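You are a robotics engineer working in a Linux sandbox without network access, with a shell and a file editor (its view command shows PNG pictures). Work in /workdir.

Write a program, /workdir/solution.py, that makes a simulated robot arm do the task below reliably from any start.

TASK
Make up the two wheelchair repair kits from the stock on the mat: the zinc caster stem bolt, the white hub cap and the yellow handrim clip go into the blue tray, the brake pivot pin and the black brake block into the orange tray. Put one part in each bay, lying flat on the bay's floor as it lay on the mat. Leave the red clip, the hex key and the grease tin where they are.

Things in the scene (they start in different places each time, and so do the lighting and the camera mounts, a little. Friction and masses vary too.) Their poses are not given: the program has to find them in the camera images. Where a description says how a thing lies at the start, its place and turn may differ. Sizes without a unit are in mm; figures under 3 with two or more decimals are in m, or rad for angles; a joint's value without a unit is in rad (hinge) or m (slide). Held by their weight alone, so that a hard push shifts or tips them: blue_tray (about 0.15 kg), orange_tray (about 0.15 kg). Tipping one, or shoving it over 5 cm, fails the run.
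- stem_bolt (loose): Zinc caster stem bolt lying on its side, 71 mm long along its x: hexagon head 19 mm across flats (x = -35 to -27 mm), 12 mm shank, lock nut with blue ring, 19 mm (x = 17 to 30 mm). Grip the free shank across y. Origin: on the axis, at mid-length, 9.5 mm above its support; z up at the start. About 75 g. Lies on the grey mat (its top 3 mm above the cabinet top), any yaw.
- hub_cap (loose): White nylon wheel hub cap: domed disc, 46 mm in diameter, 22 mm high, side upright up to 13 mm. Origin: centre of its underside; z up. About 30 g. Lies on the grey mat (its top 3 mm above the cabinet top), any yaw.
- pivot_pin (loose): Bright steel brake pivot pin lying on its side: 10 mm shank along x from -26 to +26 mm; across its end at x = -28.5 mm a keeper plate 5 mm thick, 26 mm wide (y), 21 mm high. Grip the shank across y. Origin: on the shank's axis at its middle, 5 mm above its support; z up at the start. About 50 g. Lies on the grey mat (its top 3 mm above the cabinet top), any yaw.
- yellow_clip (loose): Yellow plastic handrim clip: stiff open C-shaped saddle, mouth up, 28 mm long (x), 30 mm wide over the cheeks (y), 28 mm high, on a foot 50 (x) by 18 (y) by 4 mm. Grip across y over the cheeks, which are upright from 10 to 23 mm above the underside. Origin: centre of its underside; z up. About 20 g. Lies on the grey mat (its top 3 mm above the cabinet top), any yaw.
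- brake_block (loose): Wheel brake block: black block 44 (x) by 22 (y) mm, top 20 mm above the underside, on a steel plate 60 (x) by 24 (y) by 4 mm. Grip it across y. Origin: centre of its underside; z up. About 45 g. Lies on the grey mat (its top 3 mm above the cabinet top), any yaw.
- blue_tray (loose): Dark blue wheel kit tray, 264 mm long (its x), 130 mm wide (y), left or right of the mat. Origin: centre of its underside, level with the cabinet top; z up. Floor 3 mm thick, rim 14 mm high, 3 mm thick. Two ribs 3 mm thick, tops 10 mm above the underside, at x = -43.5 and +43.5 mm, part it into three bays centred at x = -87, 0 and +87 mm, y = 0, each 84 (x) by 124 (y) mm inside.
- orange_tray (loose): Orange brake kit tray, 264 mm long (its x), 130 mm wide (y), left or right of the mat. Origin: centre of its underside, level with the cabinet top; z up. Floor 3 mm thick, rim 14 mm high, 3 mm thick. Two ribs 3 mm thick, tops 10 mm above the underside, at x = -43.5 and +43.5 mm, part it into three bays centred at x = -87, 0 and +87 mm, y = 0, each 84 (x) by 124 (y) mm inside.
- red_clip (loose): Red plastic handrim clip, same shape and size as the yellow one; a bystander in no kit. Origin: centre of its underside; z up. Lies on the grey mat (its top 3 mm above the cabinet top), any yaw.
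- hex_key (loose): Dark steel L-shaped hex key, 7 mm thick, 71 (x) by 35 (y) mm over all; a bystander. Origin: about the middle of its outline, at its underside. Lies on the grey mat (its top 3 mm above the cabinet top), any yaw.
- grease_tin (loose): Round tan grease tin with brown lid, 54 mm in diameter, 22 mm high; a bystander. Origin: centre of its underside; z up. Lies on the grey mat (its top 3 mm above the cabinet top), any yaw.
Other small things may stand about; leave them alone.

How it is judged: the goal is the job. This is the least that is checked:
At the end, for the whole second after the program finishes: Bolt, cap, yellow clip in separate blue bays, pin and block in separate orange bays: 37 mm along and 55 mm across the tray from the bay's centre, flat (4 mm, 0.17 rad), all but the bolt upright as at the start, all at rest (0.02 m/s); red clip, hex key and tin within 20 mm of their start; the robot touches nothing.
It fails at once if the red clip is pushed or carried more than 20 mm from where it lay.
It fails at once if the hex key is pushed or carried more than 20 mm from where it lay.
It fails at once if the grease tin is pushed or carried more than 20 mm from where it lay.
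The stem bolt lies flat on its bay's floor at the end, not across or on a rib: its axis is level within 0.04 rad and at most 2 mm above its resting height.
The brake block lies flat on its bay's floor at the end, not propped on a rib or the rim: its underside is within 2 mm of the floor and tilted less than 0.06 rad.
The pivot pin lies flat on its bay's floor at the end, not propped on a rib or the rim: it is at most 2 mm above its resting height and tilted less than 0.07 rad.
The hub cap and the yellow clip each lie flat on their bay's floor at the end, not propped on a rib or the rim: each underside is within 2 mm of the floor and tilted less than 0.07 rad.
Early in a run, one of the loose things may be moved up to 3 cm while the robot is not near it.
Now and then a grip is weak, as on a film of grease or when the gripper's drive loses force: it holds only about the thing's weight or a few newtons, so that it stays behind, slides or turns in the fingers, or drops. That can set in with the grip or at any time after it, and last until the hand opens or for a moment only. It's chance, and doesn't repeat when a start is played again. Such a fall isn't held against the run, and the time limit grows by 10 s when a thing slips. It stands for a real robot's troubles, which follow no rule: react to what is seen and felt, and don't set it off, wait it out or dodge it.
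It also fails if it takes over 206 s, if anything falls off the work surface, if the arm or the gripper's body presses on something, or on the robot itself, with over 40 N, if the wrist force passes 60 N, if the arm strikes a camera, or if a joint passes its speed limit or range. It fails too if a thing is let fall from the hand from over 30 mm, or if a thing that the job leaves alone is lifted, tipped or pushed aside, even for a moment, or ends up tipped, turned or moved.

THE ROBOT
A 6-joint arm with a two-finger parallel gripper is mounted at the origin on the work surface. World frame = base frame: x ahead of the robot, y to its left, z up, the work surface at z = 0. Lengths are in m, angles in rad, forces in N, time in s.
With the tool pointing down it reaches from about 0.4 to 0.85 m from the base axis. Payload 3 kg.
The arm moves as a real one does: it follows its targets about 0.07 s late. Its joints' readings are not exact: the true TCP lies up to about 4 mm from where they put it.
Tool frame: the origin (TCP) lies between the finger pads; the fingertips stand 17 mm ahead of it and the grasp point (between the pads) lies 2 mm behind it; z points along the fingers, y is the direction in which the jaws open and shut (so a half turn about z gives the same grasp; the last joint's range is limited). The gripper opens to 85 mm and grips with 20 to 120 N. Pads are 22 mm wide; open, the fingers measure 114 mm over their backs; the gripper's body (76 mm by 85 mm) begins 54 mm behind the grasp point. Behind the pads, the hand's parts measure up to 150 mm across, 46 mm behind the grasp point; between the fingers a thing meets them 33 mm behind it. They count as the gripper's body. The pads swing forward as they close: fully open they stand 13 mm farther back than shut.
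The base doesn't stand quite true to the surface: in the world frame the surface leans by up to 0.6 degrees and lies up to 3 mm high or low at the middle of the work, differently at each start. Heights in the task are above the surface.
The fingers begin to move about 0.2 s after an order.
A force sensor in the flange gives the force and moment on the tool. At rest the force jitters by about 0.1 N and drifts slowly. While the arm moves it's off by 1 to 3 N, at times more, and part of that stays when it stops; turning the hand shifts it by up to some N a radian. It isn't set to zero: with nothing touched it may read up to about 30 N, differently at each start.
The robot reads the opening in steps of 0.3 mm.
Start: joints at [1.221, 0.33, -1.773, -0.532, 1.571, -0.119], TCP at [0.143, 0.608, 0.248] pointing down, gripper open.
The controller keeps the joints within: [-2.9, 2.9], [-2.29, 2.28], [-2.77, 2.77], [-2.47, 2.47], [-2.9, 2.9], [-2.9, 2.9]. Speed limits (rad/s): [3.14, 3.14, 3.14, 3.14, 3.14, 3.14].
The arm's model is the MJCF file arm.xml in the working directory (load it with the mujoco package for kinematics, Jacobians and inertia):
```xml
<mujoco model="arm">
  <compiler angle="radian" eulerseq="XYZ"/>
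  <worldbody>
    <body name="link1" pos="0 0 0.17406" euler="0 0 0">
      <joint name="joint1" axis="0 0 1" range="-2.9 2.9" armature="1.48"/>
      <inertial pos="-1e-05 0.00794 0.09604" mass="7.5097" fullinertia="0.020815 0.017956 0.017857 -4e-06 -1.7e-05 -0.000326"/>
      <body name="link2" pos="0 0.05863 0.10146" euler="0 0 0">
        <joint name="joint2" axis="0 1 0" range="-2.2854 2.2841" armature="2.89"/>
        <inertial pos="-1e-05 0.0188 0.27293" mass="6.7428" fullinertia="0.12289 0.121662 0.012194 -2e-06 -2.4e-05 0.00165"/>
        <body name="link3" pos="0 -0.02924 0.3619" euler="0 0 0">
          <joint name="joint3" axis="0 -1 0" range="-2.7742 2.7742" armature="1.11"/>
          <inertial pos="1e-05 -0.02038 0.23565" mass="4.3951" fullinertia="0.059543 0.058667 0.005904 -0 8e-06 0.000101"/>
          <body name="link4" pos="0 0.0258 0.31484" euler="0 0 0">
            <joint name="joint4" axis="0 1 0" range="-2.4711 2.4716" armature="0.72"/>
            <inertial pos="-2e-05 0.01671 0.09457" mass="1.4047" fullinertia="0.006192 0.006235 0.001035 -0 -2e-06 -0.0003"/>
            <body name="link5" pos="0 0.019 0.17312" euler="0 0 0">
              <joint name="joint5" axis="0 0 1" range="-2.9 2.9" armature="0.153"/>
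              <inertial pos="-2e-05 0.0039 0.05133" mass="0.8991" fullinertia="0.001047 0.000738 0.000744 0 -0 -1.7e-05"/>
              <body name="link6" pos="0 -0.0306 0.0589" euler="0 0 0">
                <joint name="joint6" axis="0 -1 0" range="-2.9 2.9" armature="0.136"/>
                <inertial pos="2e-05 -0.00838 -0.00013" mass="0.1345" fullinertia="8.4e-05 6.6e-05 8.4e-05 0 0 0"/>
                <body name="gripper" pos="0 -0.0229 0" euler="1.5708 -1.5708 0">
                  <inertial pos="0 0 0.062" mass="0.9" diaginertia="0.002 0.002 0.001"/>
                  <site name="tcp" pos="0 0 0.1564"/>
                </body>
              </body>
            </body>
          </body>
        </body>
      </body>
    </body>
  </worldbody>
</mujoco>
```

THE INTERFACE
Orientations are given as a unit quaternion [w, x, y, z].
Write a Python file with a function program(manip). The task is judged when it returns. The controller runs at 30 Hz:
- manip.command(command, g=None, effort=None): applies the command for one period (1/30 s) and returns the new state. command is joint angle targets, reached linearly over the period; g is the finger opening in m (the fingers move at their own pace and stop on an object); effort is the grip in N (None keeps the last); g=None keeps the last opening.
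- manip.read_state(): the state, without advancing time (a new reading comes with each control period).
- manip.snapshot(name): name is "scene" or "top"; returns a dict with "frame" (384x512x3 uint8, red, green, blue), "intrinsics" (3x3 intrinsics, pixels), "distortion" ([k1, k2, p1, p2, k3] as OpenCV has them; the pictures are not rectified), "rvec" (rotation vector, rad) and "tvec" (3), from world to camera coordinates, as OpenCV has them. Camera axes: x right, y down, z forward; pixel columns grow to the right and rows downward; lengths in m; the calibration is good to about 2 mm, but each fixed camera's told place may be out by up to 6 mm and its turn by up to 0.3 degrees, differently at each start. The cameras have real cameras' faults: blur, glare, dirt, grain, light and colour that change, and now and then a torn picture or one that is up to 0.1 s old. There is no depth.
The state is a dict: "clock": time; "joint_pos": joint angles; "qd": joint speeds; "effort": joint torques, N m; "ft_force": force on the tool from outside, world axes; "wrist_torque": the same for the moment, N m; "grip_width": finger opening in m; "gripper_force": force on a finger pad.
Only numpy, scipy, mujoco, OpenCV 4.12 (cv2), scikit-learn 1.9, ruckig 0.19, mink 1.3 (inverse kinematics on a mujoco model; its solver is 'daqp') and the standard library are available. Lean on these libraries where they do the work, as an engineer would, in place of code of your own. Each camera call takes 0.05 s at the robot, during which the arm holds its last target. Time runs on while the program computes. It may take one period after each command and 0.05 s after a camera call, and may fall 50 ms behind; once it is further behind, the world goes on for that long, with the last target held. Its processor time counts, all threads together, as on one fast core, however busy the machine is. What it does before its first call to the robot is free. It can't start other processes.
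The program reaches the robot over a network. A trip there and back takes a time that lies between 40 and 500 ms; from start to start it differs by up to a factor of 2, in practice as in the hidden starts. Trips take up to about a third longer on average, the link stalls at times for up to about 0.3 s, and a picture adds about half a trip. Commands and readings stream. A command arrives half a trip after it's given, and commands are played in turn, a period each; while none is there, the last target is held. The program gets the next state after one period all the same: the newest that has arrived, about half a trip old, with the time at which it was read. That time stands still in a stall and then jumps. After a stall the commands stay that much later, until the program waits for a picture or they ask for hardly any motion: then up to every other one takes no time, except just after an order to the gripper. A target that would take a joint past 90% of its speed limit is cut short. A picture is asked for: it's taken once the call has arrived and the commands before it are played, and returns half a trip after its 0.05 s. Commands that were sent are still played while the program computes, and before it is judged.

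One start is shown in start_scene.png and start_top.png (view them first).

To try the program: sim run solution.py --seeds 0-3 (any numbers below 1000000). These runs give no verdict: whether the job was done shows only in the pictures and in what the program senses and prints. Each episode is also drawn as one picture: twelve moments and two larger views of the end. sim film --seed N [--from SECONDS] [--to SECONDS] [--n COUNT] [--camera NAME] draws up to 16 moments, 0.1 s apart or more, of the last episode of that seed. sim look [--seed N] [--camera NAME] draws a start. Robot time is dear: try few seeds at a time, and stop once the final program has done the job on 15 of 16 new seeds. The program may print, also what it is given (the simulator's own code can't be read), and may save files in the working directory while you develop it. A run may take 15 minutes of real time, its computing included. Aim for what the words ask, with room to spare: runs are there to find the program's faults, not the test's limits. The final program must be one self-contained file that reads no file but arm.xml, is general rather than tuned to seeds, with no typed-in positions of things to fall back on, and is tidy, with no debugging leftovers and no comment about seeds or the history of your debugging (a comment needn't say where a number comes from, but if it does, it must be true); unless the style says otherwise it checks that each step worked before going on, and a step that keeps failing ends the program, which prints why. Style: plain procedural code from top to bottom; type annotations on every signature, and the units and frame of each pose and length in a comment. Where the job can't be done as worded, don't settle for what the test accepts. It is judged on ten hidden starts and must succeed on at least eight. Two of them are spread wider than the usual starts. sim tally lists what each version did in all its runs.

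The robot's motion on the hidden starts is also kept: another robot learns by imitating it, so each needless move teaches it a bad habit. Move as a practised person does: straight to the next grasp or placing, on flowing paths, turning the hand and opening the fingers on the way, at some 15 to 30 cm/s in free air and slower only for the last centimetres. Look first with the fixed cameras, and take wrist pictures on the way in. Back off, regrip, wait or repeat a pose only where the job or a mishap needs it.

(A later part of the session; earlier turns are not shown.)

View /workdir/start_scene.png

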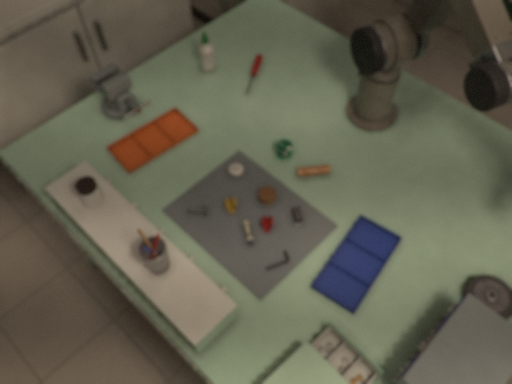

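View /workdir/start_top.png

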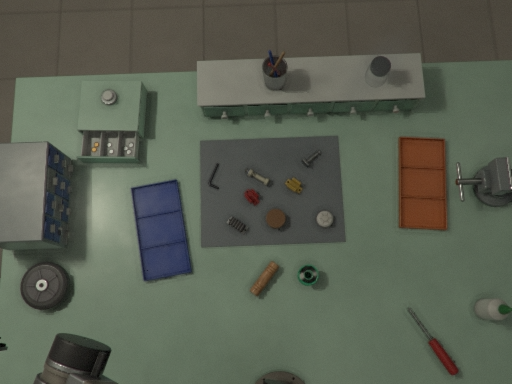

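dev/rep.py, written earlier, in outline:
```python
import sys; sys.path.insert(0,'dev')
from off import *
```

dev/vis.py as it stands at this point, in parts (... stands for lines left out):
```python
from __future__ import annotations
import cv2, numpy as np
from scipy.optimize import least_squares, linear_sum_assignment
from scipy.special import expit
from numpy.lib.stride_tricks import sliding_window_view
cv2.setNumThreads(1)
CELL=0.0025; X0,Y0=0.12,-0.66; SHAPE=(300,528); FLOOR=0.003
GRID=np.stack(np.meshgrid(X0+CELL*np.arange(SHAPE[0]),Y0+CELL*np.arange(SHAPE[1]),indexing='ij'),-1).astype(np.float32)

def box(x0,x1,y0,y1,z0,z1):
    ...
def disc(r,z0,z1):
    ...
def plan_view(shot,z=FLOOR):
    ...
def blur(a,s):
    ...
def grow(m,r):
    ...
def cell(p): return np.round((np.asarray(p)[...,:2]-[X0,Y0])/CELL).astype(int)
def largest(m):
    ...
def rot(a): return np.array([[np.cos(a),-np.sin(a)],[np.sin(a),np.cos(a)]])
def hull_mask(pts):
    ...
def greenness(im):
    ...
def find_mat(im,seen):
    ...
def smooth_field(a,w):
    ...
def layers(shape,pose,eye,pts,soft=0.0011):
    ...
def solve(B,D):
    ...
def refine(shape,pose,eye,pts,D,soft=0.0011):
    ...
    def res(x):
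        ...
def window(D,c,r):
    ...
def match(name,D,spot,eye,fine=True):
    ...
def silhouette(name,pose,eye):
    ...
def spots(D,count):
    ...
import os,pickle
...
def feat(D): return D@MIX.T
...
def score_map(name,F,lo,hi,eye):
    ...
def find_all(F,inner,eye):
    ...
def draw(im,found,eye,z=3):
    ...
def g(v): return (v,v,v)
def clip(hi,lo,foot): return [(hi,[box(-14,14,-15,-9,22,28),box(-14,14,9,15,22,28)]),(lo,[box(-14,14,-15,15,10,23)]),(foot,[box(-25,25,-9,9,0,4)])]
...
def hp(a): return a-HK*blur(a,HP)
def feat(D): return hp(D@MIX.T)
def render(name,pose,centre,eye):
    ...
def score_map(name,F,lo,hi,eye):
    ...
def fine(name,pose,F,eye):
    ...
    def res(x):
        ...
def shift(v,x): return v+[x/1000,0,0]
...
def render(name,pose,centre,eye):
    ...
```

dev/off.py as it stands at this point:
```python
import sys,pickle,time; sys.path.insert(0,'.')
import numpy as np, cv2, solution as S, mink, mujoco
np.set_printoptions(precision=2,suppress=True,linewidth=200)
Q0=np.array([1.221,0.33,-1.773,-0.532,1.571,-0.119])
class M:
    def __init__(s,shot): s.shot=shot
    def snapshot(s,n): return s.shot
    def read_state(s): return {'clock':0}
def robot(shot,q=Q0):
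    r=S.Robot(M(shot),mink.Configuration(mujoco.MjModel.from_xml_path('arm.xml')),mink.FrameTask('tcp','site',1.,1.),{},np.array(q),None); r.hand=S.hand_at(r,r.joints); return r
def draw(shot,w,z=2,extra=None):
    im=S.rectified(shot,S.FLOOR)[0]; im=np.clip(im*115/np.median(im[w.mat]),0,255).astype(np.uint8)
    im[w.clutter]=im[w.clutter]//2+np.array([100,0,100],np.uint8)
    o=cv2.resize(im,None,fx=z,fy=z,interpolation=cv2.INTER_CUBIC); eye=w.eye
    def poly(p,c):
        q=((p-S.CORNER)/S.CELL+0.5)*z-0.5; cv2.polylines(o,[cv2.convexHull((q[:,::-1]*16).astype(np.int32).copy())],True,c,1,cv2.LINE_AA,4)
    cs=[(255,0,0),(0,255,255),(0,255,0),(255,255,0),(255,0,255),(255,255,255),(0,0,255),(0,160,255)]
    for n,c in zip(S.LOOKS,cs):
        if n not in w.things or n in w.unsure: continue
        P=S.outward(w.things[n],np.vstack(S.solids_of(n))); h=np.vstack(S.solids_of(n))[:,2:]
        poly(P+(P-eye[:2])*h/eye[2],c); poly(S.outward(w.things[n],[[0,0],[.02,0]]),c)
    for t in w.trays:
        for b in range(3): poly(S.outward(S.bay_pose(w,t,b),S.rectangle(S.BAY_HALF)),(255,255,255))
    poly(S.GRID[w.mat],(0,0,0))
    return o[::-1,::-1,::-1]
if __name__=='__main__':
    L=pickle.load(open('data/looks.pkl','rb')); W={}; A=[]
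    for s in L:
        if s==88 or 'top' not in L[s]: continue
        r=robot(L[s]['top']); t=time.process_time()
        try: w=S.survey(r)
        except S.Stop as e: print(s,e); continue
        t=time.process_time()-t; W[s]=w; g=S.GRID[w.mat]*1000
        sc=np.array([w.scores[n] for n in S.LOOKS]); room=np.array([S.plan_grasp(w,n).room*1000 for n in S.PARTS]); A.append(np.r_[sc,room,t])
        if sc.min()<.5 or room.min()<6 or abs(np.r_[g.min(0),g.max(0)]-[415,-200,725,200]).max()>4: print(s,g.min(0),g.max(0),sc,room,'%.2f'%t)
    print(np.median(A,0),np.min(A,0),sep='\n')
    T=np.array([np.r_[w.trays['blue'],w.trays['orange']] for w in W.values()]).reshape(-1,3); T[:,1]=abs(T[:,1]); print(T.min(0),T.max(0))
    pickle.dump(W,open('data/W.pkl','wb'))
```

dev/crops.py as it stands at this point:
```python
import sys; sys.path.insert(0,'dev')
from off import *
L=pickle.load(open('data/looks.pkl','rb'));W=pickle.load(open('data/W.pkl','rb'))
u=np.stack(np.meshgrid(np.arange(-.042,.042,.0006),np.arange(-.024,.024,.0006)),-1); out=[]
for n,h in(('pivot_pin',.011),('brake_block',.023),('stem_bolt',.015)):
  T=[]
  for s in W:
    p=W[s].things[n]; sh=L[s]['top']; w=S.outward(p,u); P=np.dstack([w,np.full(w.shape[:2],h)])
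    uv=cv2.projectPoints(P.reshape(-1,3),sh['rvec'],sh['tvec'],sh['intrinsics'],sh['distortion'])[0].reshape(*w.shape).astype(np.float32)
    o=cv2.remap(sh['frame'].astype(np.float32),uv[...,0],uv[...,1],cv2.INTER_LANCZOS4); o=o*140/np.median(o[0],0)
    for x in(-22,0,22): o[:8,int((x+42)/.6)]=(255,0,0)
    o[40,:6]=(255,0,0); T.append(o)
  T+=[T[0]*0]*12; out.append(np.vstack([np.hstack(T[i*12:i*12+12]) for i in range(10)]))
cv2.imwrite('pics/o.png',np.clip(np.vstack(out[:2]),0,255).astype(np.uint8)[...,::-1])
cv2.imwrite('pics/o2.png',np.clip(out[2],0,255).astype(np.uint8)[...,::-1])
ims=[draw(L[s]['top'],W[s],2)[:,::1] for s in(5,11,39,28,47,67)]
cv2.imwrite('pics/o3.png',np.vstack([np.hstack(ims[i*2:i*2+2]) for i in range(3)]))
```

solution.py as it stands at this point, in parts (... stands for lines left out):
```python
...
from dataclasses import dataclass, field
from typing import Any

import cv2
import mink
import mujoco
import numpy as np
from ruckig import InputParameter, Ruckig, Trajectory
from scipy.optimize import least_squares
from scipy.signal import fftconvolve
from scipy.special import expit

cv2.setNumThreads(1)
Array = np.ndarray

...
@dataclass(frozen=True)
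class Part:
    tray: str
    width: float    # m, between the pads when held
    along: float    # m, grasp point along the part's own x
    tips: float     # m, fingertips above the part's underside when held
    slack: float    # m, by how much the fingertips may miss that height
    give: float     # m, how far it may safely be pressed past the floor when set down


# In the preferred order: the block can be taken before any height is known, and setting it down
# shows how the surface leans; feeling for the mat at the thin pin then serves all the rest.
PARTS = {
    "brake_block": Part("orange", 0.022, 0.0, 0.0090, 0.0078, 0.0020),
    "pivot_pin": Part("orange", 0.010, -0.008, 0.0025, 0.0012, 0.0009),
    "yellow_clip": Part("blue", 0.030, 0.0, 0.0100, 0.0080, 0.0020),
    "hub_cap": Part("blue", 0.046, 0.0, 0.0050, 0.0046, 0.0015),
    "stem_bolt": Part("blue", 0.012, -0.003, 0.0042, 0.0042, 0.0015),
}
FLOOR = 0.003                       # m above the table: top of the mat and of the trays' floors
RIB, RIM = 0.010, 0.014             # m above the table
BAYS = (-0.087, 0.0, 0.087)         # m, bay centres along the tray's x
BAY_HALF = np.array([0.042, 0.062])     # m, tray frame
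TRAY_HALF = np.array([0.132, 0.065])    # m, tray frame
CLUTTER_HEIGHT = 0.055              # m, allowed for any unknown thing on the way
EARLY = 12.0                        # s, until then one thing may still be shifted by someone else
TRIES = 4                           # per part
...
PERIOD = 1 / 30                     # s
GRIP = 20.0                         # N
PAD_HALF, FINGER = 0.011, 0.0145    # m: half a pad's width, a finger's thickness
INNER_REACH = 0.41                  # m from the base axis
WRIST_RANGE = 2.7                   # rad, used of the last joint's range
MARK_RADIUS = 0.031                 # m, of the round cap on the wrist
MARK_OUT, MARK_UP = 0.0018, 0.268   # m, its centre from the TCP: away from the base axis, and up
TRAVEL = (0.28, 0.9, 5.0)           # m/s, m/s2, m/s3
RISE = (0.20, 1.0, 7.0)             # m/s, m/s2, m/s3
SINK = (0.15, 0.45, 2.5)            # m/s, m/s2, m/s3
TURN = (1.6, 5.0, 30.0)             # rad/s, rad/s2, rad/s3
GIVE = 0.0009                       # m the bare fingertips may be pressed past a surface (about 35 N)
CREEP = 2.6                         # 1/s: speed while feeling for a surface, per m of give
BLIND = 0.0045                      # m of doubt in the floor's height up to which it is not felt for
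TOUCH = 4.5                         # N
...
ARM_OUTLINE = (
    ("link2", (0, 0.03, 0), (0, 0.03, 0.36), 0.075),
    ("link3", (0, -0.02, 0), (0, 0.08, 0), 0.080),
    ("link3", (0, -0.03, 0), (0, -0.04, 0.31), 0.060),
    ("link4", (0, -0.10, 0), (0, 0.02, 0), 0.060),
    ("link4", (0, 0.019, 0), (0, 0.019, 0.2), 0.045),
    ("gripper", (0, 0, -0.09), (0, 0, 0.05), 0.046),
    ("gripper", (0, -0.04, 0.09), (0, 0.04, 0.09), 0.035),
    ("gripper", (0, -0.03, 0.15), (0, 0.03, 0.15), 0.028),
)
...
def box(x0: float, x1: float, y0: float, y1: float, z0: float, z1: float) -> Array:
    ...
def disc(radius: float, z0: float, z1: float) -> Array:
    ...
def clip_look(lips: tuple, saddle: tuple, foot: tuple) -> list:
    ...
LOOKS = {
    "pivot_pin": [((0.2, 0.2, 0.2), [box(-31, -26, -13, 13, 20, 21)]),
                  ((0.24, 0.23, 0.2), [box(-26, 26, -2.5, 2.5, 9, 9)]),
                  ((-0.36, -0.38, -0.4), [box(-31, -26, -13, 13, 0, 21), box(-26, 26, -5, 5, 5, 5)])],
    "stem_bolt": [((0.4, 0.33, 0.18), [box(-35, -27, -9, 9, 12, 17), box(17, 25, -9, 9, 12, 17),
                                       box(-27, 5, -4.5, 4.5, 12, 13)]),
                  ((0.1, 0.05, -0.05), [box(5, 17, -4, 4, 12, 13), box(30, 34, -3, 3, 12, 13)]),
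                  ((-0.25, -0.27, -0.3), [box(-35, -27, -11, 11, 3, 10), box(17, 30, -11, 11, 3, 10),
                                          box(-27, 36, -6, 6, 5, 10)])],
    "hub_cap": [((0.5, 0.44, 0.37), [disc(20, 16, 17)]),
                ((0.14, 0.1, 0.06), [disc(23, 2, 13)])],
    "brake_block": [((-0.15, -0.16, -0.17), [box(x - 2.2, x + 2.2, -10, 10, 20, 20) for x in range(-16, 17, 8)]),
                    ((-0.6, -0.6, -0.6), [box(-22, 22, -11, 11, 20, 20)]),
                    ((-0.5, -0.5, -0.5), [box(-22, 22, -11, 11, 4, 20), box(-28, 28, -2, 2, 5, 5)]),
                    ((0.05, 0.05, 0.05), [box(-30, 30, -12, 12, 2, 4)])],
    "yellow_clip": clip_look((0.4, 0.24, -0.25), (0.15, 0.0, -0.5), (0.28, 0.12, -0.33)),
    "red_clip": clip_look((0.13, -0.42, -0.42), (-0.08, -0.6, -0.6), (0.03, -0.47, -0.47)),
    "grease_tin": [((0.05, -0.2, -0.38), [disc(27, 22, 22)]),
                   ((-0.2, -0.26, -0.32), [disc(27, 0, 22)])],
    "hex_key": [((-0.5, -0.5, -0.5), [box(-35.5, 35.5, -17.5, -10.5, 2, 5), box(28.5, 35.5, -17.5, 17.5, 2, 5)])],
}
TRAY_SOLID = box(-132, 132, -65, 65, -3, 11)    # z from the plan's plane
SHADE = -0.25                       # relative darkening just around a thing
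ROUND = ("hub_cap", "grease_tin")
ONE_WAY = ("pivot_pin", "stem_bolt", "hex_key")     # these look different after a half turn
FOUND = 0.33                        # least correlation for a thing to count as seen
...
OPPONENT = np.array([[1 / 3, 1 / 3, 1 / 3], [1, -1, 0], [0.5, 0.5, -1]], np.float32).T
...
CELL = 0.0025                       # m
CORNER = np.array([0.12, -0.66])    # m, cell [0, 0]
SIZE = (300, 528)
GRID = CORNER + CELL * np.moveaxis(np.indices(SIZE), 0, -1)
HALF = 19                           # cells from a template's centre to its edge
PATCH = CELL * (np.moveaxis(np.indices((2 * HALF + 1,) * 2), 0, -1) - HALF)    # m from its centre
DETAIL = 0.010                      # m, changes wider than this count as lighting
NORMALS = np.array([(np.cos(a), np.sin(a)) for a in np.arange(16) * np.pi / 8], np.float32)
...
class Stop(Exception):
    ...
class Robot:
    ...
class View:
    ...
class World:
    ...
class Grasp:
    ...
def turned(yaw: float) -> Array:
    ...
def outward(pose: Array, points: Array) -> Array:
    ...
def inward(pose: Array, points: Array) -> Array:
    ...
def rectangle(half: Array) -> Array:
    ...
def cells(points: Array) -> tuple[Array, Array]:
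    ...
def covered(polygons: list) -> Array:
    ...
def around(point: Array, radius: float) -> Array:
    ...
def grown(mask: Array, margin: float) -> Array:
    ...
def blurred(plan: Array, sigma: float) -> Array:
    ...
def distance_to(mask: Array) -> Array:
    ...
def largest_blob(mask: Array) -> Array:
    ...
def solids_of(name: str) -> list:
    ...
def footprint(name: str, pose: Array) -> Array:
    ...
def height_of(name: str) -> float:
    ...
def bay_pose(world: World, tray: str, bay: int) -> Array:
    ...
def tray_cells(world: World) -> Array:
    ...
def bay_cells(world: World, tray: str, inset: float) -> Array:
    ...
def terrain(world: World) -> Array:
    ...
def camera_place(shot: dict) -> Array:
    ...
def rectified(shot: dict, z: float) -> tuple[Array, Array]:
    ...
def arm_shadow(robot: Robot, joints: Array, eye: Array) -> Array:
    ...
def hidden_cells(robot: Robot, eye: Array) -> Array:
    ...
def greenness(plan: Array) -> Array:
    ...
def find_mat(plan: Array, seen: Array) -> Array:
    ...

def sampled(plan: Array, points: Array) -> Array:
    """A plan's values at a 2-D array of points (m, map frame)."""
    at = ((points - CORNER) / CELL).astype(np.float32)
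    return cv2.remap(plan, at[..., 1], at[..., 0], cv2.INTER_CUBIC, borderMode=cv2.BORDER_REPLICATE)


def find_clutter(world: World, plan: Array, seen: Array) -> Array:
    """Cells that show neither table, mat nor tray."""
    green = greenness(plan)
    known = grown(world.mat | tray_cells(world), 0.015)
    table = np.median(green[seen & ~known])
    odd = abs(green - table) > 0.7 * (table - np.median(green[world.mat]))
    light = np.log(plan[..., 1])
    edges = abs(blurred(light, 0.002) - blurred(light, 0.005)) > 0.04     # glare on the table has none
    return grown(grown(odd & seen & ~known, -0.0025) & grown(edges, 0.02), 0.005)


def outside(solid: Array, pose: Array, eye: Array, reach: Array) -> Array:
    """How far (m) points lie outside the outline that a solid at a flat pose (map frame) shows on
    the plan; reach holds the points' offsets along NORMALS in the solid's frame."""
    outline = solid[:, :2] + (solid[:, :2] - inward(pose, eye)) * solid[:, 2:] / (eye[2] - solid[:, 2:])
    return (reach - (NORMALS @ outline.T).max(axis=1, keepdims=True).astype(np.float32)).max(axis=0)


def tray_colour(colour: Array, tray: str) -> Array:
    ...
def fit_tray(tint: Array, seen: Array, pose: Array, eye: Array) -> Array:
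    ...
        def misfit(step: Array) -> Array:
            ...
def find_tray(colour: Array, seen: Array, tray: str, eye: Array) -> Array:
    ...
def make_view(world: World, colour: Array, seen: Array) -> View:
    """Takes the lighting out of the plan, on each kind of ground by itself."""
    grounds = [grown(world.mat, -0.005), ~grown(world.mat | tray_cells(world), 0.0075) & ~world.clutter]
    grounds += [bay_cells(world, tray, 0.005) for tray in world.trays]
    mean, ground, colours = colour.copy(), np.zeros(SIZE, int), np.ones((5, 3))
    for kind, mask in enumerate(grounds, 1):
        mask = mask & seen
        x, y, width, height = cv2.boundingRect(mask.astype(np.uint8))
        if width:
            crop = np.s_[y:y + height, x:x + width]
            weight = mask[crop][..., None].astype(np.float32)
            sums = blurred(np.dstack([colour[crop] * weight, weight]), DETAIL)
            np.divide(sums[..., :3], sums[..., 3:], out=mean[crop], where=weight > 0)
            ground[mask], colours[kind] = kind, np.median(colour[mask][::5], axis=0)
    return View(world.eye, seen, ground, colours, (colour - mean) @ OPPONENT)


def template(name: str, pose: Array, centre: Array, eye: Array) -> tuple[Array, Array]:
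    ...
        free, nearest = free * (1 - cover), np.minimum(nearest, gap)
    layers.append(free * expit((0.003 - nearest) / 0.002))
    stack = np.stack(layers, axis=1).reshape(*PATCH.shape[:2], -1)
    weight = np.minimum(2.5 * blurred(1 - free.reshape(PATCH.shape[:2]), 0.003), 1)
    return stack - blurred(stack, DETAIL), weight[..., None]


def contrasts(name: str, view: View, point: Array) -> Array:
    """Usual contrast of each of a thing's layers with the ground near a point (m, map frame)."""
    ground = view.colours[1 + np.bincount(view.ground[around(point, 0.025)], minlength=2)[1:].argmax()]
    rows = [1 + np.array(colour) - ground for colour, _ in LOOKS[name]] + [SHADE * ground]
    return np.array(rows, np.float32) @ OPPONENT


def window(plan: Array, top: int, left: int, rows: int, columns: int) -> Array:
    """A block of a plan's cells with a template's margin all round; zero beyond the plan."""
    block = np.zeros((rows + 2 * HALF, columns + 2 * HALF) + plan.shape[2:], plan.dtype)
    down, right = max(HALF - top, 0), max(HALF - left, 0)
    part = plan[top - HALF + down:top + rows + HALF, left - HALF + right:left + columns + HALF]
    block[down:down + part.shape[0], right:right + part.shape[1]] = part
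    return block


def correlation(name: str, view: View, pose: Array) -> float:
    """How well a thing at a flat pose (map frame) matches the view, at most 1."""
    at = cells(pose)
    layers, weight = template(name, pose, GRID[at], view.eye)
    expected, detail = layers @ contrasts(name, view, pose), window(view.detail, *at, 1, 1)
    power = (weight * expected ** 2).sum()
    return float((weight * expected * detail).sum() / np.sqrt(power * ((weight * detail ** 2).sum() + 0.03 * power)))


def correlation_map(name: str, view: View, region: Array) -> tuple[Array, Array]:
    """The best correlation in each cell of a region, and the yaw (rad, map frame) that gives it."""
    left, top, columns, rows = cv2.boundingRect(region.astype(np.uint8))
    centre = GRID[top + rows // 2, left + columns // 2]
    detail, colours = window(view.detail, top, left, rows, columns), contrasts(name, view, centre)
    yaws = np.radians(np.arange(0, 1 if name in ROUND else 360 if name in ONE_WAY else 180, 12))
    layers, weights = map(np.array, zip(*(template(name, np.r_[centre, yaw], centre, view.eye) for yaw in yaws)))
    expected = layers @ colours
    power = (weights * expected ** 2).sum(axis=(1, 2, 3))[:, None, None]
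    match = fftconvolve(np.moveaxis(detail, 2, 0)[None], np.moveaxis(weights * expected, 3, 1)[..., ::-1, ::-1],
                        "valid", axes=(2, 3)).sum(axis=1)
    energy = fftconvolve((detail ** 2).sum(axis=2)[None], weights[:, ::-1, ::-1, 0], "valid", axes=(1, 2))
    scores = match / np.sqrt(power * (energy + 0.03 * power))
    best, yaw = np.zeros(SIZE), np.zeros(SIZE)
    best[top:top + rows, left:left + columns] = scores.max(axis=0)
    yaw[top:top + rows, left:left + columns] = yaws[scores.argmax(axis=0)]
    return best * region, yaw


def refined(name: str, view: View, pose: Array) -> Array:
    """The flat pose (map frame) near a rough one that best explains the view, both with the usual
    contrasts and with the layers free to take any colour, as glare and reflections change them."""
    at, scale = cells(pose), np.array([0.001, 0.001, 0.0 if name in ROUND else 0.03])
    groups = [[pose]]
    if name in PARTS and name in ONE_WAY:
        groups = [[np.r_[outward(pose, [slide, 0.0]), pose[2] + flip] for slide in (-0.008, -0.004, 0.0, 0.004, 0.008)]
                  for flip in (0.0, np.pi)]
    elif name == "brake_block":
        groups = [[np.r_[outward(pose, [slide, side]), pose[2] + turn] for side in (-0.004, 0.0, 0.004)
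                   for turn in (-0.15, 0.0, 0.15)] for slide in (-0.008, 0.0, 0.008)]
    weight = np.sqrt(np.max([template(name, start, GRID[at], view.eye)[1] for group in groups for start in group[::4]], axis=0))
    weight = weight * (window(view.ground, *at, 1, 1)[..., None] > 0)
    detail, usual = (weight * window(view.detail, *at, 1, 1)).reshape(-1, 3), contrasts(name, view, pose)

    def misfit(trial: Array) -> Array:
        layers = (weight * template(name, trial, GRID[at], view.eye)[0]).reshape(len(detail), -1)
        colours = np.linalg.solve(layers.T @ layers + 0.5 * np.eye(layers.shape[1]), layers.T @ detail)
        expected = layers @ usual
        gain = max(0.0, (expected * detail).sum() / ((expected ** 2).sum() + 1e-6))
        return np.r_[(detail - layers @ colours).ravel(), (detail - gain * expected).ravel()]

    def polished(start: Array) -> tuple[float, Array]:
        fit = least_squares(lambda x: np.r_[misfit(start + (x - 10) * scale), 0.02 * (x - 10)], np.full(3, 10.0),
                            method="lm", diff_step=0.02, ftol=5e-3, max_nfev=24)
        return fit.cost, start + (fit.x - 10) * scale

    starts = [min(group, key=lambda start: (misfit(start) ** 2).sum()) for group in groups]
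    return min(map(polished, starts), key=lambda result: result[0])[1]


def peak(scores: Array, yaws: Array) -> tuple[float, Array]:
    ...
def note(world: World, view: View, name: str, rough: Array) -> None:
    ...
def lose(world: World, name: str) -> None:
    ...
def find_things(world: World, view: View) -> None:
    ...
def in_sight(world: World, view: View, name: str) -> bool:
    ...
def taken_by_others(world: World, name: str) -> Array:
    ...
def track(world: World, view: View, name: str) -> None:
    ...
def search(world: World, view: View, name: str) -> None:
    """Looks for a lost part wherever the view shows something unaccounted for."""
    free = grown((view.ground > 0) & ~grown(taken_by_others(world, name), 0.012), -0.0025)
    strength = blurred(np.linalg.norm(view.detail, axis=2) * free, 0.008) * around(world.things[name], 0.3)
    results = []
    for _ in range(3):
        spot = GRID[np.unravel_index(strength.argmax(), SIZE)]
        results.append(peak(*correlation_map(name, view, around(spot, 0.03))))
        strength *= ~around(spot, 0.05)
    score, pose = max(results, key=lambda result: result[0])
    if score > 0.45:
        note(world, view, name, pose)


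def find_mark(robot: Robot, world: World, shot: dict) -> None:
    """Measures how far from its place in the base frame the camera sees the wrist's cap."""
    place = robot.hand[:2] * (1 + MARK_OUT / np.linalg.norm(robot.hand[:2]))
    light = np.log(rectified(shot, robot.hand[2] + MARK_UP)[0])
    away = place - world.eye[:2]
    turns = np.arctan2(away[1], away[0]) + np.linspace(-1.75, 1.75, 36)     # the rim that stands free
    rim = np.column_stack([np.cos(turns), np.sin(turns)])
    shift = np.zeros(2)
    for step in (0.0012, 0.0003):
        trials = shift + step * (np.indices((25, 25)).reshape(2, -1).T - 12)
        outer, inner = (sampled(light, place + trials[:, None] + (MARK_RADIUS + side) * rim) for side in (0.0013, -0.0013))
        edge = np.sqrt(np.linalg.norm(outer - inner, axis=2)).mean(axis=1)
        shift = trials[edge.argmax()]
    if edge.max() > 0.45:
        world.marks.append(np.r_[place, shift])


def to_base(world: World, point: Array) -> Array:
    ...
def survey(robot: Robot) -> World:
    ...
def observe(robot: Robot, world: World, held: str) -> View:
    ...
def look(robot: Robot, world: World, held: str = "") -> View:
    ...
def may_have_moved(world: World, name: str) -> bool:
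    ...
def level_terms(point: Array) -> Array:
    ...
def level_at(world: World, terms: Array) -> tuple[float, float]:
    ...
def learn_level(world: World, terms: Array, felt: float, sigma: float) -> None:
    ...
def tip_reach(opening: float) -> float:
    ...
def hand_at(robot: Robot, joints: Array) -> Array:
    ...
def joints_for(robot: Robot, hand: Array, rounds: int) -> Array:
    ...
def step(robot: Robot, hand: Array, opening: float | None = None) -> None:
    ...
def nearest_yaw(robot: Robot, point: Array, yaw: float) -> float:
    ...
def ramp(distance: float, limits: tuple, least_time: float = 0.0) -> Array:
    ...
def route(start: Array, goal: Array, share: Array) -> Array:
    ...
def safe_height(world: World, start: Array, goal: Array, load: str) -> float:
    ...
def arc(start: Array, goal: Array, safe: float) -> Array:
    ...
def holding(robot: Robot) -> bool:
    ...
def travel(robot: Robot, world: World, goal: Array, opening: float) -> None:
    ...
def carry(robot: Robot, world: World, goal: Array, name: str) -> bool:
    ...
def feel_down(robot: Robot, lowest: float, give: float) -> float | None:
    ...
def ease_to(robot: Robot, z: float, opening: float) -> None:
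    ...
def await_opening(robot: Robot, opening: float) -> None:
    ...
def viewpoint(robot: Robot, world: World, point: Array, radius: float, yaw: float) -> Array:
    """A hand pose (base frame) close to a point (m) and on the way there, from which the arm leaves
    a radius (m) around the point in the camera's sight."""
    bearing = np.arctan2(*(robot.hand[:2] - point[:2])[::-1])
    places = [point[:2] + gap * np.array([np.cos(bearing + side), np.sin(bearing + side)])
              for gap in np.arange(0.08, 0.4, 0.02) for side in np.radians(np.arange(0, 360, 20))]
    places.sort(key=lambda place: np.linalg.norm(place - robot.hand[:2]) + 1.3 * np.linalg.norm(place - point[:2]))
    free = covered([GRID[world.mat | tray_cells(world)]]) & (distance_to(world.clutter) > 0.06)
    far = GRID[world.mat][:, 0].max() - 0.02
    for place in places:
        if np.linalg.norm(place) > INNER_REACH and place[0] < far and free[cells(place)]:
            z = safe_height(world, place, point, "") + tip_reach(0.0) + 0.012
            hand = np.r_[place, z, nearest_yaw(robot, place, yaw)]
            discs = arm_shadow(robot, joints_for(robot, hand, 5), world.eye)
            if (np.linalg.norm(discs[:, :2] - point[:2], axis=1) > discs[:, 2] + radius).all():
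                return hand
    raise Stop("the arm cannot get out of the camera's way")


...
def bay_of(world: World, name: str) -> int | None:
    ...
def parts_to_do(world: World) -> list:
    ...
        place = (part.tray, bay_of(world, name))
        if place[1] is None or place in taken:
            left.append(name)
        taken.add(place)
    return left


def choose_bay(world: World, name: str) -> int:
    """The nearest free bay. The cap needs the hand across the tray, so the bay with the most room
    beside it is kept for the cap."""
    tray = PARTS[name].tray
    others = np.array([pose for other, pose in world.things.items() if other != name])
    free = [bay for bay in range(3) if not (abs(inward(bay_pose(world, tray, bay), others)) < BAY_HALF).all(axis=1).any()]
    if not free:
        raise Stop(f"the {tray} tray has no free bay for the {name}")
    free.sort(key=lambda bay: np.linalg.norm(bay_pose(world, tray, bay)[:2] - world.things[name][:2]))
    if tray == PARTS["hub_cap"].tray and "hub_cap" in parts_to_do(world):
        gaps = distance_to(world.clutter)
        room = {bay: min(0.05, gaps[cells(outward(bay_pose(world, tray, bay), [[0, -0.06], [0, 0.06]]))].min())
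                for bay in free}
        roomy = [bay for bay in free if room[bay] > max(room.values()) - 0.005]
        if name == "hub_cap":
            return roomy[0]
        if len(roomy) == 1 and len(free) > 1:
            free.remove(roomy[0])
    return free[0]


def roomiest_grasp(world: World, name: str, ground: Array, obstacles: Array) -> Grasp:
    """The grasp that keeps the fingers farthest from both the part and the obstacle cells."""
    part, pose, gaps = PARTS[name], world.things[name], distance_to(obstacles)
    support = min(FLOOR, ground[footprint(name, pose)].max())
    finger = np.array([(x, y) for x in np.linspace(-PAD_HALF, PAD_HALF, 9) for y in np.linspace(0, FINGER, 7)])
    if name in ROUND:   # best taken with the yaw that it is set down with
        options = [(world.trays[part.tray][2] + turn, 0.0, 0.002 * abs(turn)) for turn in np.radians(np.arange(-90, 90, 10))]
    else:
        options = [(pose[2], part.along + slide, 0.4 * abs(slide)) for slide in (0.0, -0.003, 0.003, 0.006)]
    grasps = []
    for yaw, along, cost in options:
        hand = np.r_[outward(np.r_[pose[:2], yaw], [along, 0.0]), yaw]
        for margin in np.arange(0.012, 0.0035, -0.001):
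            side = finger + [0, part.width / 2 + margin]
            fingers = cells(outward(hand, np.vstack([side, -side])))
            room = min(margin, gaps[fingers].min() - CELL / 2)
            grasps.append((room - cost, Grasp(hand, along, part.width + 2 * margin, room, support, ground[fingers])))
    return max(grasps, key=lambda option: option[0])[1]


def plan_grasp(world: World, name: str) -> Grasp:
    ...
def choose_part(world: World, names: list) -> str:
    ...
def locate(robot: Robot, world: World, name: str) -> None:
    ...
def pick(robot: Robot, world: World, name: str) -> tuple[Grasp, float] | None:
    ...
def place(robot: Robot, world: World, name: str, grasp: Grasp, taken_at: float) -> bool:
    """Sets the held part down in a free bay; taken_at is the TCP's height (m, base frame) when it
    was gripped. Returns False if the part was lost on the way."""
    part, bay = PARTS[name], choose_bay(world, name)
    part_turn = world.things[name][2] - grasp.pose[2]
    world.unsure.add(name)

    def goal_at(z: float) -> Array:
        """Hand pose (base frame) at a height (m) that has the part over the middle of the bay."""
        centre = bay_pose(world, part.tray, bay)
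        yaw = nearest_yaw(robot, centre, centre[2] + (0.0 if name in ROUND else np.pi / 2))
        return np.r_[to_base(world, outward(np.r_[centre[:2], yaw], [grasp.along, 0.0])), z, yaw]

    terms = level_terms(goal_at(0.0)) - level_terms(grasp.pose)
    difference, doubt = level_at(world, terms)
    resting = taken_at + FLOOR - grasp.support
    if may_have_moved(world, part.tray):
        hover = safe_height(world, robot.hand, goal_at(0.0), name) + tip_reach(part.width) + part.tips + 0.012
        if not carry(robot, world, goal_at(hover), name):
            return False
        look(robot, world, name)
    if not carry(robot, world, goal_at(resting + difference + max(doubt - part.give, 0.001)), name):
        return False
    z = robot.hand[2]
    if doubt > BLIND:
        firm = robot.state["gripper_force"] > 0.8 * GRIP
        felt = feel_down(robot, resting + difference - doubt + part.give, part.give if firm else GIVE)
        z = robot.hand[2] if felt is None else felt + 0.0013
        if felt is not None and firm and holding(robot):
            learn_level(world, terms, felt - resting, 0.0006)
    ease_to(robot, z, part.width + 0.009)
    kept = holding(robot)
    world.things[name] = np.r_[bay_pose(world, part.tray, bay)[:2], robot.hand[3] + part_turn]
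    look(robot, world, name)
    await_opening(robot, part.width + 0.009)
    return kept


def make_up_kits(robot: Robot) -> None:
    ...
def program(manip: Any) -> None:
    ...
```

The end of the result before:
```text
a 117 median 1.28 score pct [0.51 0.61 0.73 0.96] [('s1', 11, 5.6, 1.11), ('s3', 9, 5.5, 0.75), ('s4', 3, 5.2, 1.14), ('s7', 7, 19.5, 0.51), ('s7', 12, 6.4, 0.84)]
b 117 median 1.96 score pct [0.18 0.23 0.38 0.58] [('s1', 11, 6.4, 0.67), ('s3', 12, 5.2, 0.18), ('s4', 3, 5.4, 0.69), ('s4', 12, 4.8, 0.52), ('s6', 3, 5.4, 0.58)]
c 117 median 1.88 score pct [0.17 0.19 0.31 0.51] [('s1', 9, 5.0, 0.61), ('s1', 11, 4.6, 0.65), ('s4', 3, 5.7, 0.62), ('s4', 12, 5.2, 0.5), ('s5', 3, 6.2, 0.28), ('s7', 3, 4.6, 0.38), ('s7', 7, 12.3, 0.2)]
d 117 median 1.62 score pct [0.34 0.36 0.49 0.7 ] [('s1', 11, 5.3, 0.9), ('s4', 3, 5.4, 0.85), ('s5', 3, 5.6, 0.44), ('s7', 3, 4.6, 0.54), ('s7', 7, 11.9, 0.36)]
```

```bash
cd /workdir; python - <<'E'
s=open('solution.py').read()
def R(a,b,n=1):
    global s
    assert s.count(a)==n,(a,s.count(a)); s=s.replace(a,b)
def B(a,b,new):
    global s
    i=s.index(a); j=s.index(b,i); s=s[:i]+new+s[j:]
B("    for step in (0.0012, 0.0003):","        world.marks.append",'''    for spacing, count, fuss in ((0.0012, 25, 1.0), (0.0003, 19, 0.0)):
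        trials = shift + spacing * (np.indices((count, count)).reshape(2, -1).T - count // 2)
        outer, inner, face = (sampled(light, place + trials[:, None] + (MARK_RADIUS + side) * rim)
                              for side in (0.0013, -0.0013, -0.004))
        edge = np.sqrt(np.linalg.norm(outer - inner, axis=2)).mean(axis=1)
        uneven = np.linalg.norm(face - face.mean(axis=1, keepdims=True), axis=2).mean(axis=1)
        shift = trials[(edge - 1.5 * fuss * uneven).argmax()]
    if edge.max() > 0.55:
''')
B("def find_clutter","def outside",'''def find_clutter(world: World, plan: Array, seen: Array) -> Array:
    """Cells that show neither table, mat nor tray."""
    green, light = greenness(plan), np.log(plan[..., 1])
    rest = seen & ~grown(world.mat | tray_cells(world), 0.0125)
    table = np.median(green[rest])
    odd = abs(green - table) / (table - np.median(green[world.mat]))
    edge = abs(blurred(light, 0.002) - blurred(light, 0.005))
    solid = grown(odd > 0.7, -0.0025) & grown(edge > 0.04, 0.02)     # glare on the table has no edges
    thin = (odd > 0.3) & (edge > 0.07)
    return grown((solid | thin) & rest, 0.005)


''')
B("def contrasts","def window",'''def contrasts(name: str, view: View) -> Array:
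    """Usual contrast of each of a thing's layers with each kind of ground; none where that is 0."""
    table = np.array([[1 + np.array(colour) - ground for colour, _ in LOOKS[name]] + [SHADE * ground]
                      for ground in view.colours], np.float32) @ OPPONENT
    table[0] = 0
    return table


''')
R('''    expected, detail = layers @ contrasts(name, view, pose), window(view.detail, *at, 1, 1)
    power = (weight * expected ** 2).sum()
''','''    expected = np.einsum("ijl,ijlc->ijc", layers, contrasts(name, view)[window(view.ground, *at, 1, 1)])
    detail, power = window(view.detail, *at, 1, 1), (weight * expected ** 2).sum() + 1e-6
''')
R('''    detail, colours = window(view.detail, top, left, rows, columns), contrasts(name, view, centre)
''','''    detail = window(view.detail, top, left, rows, columns)
    colours = contrasts(name, view)[1 + np.bincount(view.ground[region], minlength=2)[1:].argmax()]
''')
R('''    weight = weight * (window(view.ground, *at, 1, 1)[..., None] > 0)
    detail, usual = (weight * window(view.detail, *at, 1, 1)).reshape(-1, 3), contrasts(name, view, pose)
''','''    ground = window(view.ground, *at, 1, 1)
    weight, usual = weight * (ground[..., None] > 0), contrasts(name, view)[ground.ravel()]
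    detail = (weight * window(view.detail, *at, 1, 1)).reshape(-1, 3)
''')
R("        expected = layers @ usual\n",'        expected = np.einsum("nl,nlc->nc", layers, usual)\n')
R("~grown(world.mat | tray_cells(world), 0.0075) & ~world.clutter]","~grown(world.mat, 0.005) & ~grown(tray_cells(world), 0.0075) & ~world.clutter]")
R('''        results.append(peak(*correlation_map(name, view, around(spot, 0.03))))
''','''        pose = refined(name, view, peak(*correlation_map(name, view, around(spot, 0.03)))[1])
        results.append((correlation(name, view, pose) if not taken[cells(pose)] else 0.0, pose))
''')
R('''    free = grown((view.ground > 0) & ~grown(taken_by_others(world, name), 0.012), -0.0025)
    strength = blurred(np.linalg.norm(view.detail, axis=2) * free, 0.008) * around(world.things[name], 0.3)
''','''    taken = grown(taken_by_others(world, name), 0.008)
    free = (view.ground > 0) & ~grown(taken, 0.005)
    strength = blurred(np.linalg.norm(view.detail, axis=2) * free, 0.008) * around(world.things[name], 0.3)
''')
R('''    free = covered([GRID[world.mat | tray_cells(world)]]) & (distance_to(world.clutter) > 0.06)
''','''    bays = [bay_pose(world, tray, bay)[:2] for tray in world.trays for bay in range(3)]
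    free = covered([np.vstack([GRID[world.mat], bays])]) & (distance_to(world.clutter) > 0.07)
''')
R('''    a radius (m) around the point in the camera's sight."""''','''    a radius (m) around the point in the camera's sight. It lies between the trays."""''')
B("def choose_bay","def roomiest_grasp",'''def crowding(world: World, name: str, bay: int) -> float:
    """By how much (m) clutter beside a bay is closer than is comfortable for setting a part down."""
    gap = distance_to(world.clutter)[cells(bay_pose(world, PARTS[name].tray, bay))]
    return max(0.0, PARTS[name].span + 0.06 - gap)


def choose_bay(world: World, name: str) -> int:
    """The part's bay in the best sharing-out of the free bays among the parts still to go into its
    tray: short ways, and the parts that need the most room farthest from clutter."""
    tray = PARTS[name].tray
    waiting = [name] + [other for other in parts_to_do(world) if other != name and PARTS[other].tray == tray]
    others = np.array([pose for other, pose in world.things.items() if other != name])
    free = [bay for bay in range(3) if not (abs(inward(bay_pose(world, tray, bay), others)) < BAY_HALF).all(axis=1).any()]
    if not free:
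        raise Stop(f"the {tray} tray has no free bay for the {name}")
    costs = [[np.linalg.norm(bay_pose(world, tray, bay)[:2] - world.things[other][:2]) + 200 * crowding(world, other, bay) ** 2
              for bay in free] for other in waiting[:len(free)]]
    return free[linear_sum_assignment(costs)[1][0]]


''')
R("from scipy.optimize import least_squares","from scipy.optimize import least_squares, linear_sum_assignment")
R('''    give: float     # m, how far it may safely be pressed past the floor when set down
''','''    give: float     # m, how far it may safely be pressed past the floor when set down
    span: float     # m, how far part or fingers reach across the tray from the part's origin
''')
for a,b in (("0.0078, 0.0020)","0.0078, 0.0020, 0.030)"),("0.0012, 0.0009)","0.0012, 0.0009, 0.031)"),("0.0080, 0.0020)","0.0080, 0.0020, 0.025)"),("0.0046, 0.0015)","0.0046, 0.0015, 0.045)"),("0.0042, 0.0015)","0.0042, 0.0015, 0.036)")): R(a,b)
B('''    def goal_at(''',"    terms = level_terms(goal_at",'''    aside = min(crowding(world, name, bay), BAY_HALF[1] - part.span - 0.012)     # toward the mat

    def spot() -> Array:
        """Where the part's origin goes, with the tray's yaw (flat pose, map frame)."""
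        centre = bay_pose(world, part.tray, bay)
        return np.r_[outward(centre, [0.0, aside * np.sign(inward(centre, GRID[world.mat][0])[1])]), centre[2]]

    def goal_at(z: float) -> Array:
        """Hand pose (base frame) at a height (m) over that spot. Long parts lie across the tray; for
        the cap it is the jaws that need the bay's long side."""
        centre = spot()
        yaw = nearest_yaw(robot, centre, centre[2] + (0.0 if name in ROUND else np.pi / 2))
        return np.r_[to_base(world, outward(np.r_[centre[:2], yaw], [grasp.along, 0.0])), z, yaw]

''')
R("np.r_[bay_pose(world, part.tray, bay)[:2], robot.hand[3] + part_turn]","np.r_[spot()[:2], robot.hand[3] + part_turn]")
R("inward(centre, GRID[world.mat][0])[1]","inward(centre, GRID[world.mat].mean(axis=0))[1]")
open('solution.py','w').write(s)
E
cat > dev/t7.py <<'E'
import sys; sys.path.insert(0,'dev')
from rep import *
import copy
G=load(7)
for k,n in((3,'brake_block'),(11,'yellow_clip'),(15,'hub_cap'),(17,'stem_bolt'),(18,'stem_bolt'),(19,'stem_bolt')):
    l=G['looks'][k]; w=S.World(**copy.deepcopy(l['world'])); r=robot(l['shot'],l['q']); S.lose(w,n); t=time.process_time(); v=S.observe(r,w,n); S.search(w,v,n)
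    print(k,n,n in w.unsure,w.things[n]*[1000,1000,57.3],round(w.scores[n],2),time.process_time()-t)
L=pickle.load(open('data/looks.pkl','rb'));W=pickle.load(open('data/W.pkl','rb'))
ims=[draw(L[s]['top'],W[s],2) for s in(5,11,39,7,29,9)]
cv2.imwrite('pics/o3.png',np.vstack([np.hstack(ims[i*2:i*2+2]) for i in range(3)]))
for s,w in W.items():
    c=np.array([[S.crowding(w,n,b) for b in range(3)] for n in('hub_cap','brake_block')])*1000
    if c.max()>15: print(s,c.ravel(),[S.choose_bay(w,n) for n in S.PARTS])
E
export OMP_NUM_THREADS=1; python dev/off.py | tail -4; python dev/t7.py
```

View /workdir/pics/o3.png

```text
112 [ 415. -200.] [725. 200.] [0.85 0.87 0.91 0.76 0.78 0.82 0.82 0.91] [12. 12.  5. 12. 12.] 0.76
[ 0.8   0.86  0.89  0.73  0.8   0.83  0.81  0.91 12.   12.   12.   12.   12.    0.8 ]
[ 0.53  0.78  0.8   0.4   0.71  0.66  0.66  0.75  4.24  7.    4.   11.24  6.    0.69]
[ 0.37  0.27 -0.2 ] [0.63 0.45 0.2 ]
3 brake_block False [568.9 422.2  27.5] 0.79 0.6410301199999999
11 yellow_clip False [ 450.1 -299.6   68.1] 0.78 0.19520656999999986
15 hub_cap False [ 413.1 -314.9    0. ] 0.78 0.11258400999999996
17 stem_bolt False [ 436.1 -206.9  206.2] 0.75 0.32401168000000014
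18 stem_bolt False [ 436.1 -207.   206. ] 0.75 0.34040316000000015
19 stem_bolt False [ 436.4 -207.3  206. ] 0.75 0.3009411700000002
2 [ 0.   0.  16.1  0.   0.   0. ] [0, 1, 2, 0, 1]
5 [ 0.   3.6 31.   0.   0.   0. ] [2, 1, 2, 1, 0]
24 [ 0.  0.  0.  0.  0. 15.] [2, 1, 0, 2, 1]
56 [ 0.   0.  23.5  0.   0.   0. ] [2, 0, 2, 1, 0]
64 [ 0.  22.1 30.   0.   0.   0. ] [2, 1, 2, 0, 1]
65 [21.1  0.   0.   0.   0.   0. ] [2, 1, 0, 1, 2]
78 [20.6  0.   0.   0.   0.   0. ] [1, 2, 0, 2, 1]
84 [ 0.   0.  22.6  0.   0.   0. ] [2, 1, 2, 0, 1]
87 [17.6  0.   0.   0.   0.   0. ] [2, 1, 0, 2, 1]
94 [15.  0.  0.  0.  0.  0.] [2, 1, 2, 1, 0]
103 [15.1  0.   0.   0.   0.   0. ] [2, 1, 2, 1, 0]
110 [ 0.   0.  25.6  0.   0.   0. ] [1, 2, 2, 1, 0]
112 [32.  0.  0.  0.  0.  0.] [2, 1, 0, 2, 1]
114 [21.5  0.   0.   0.   0.   0. ] [0, 1, 0, 2, 1]
```

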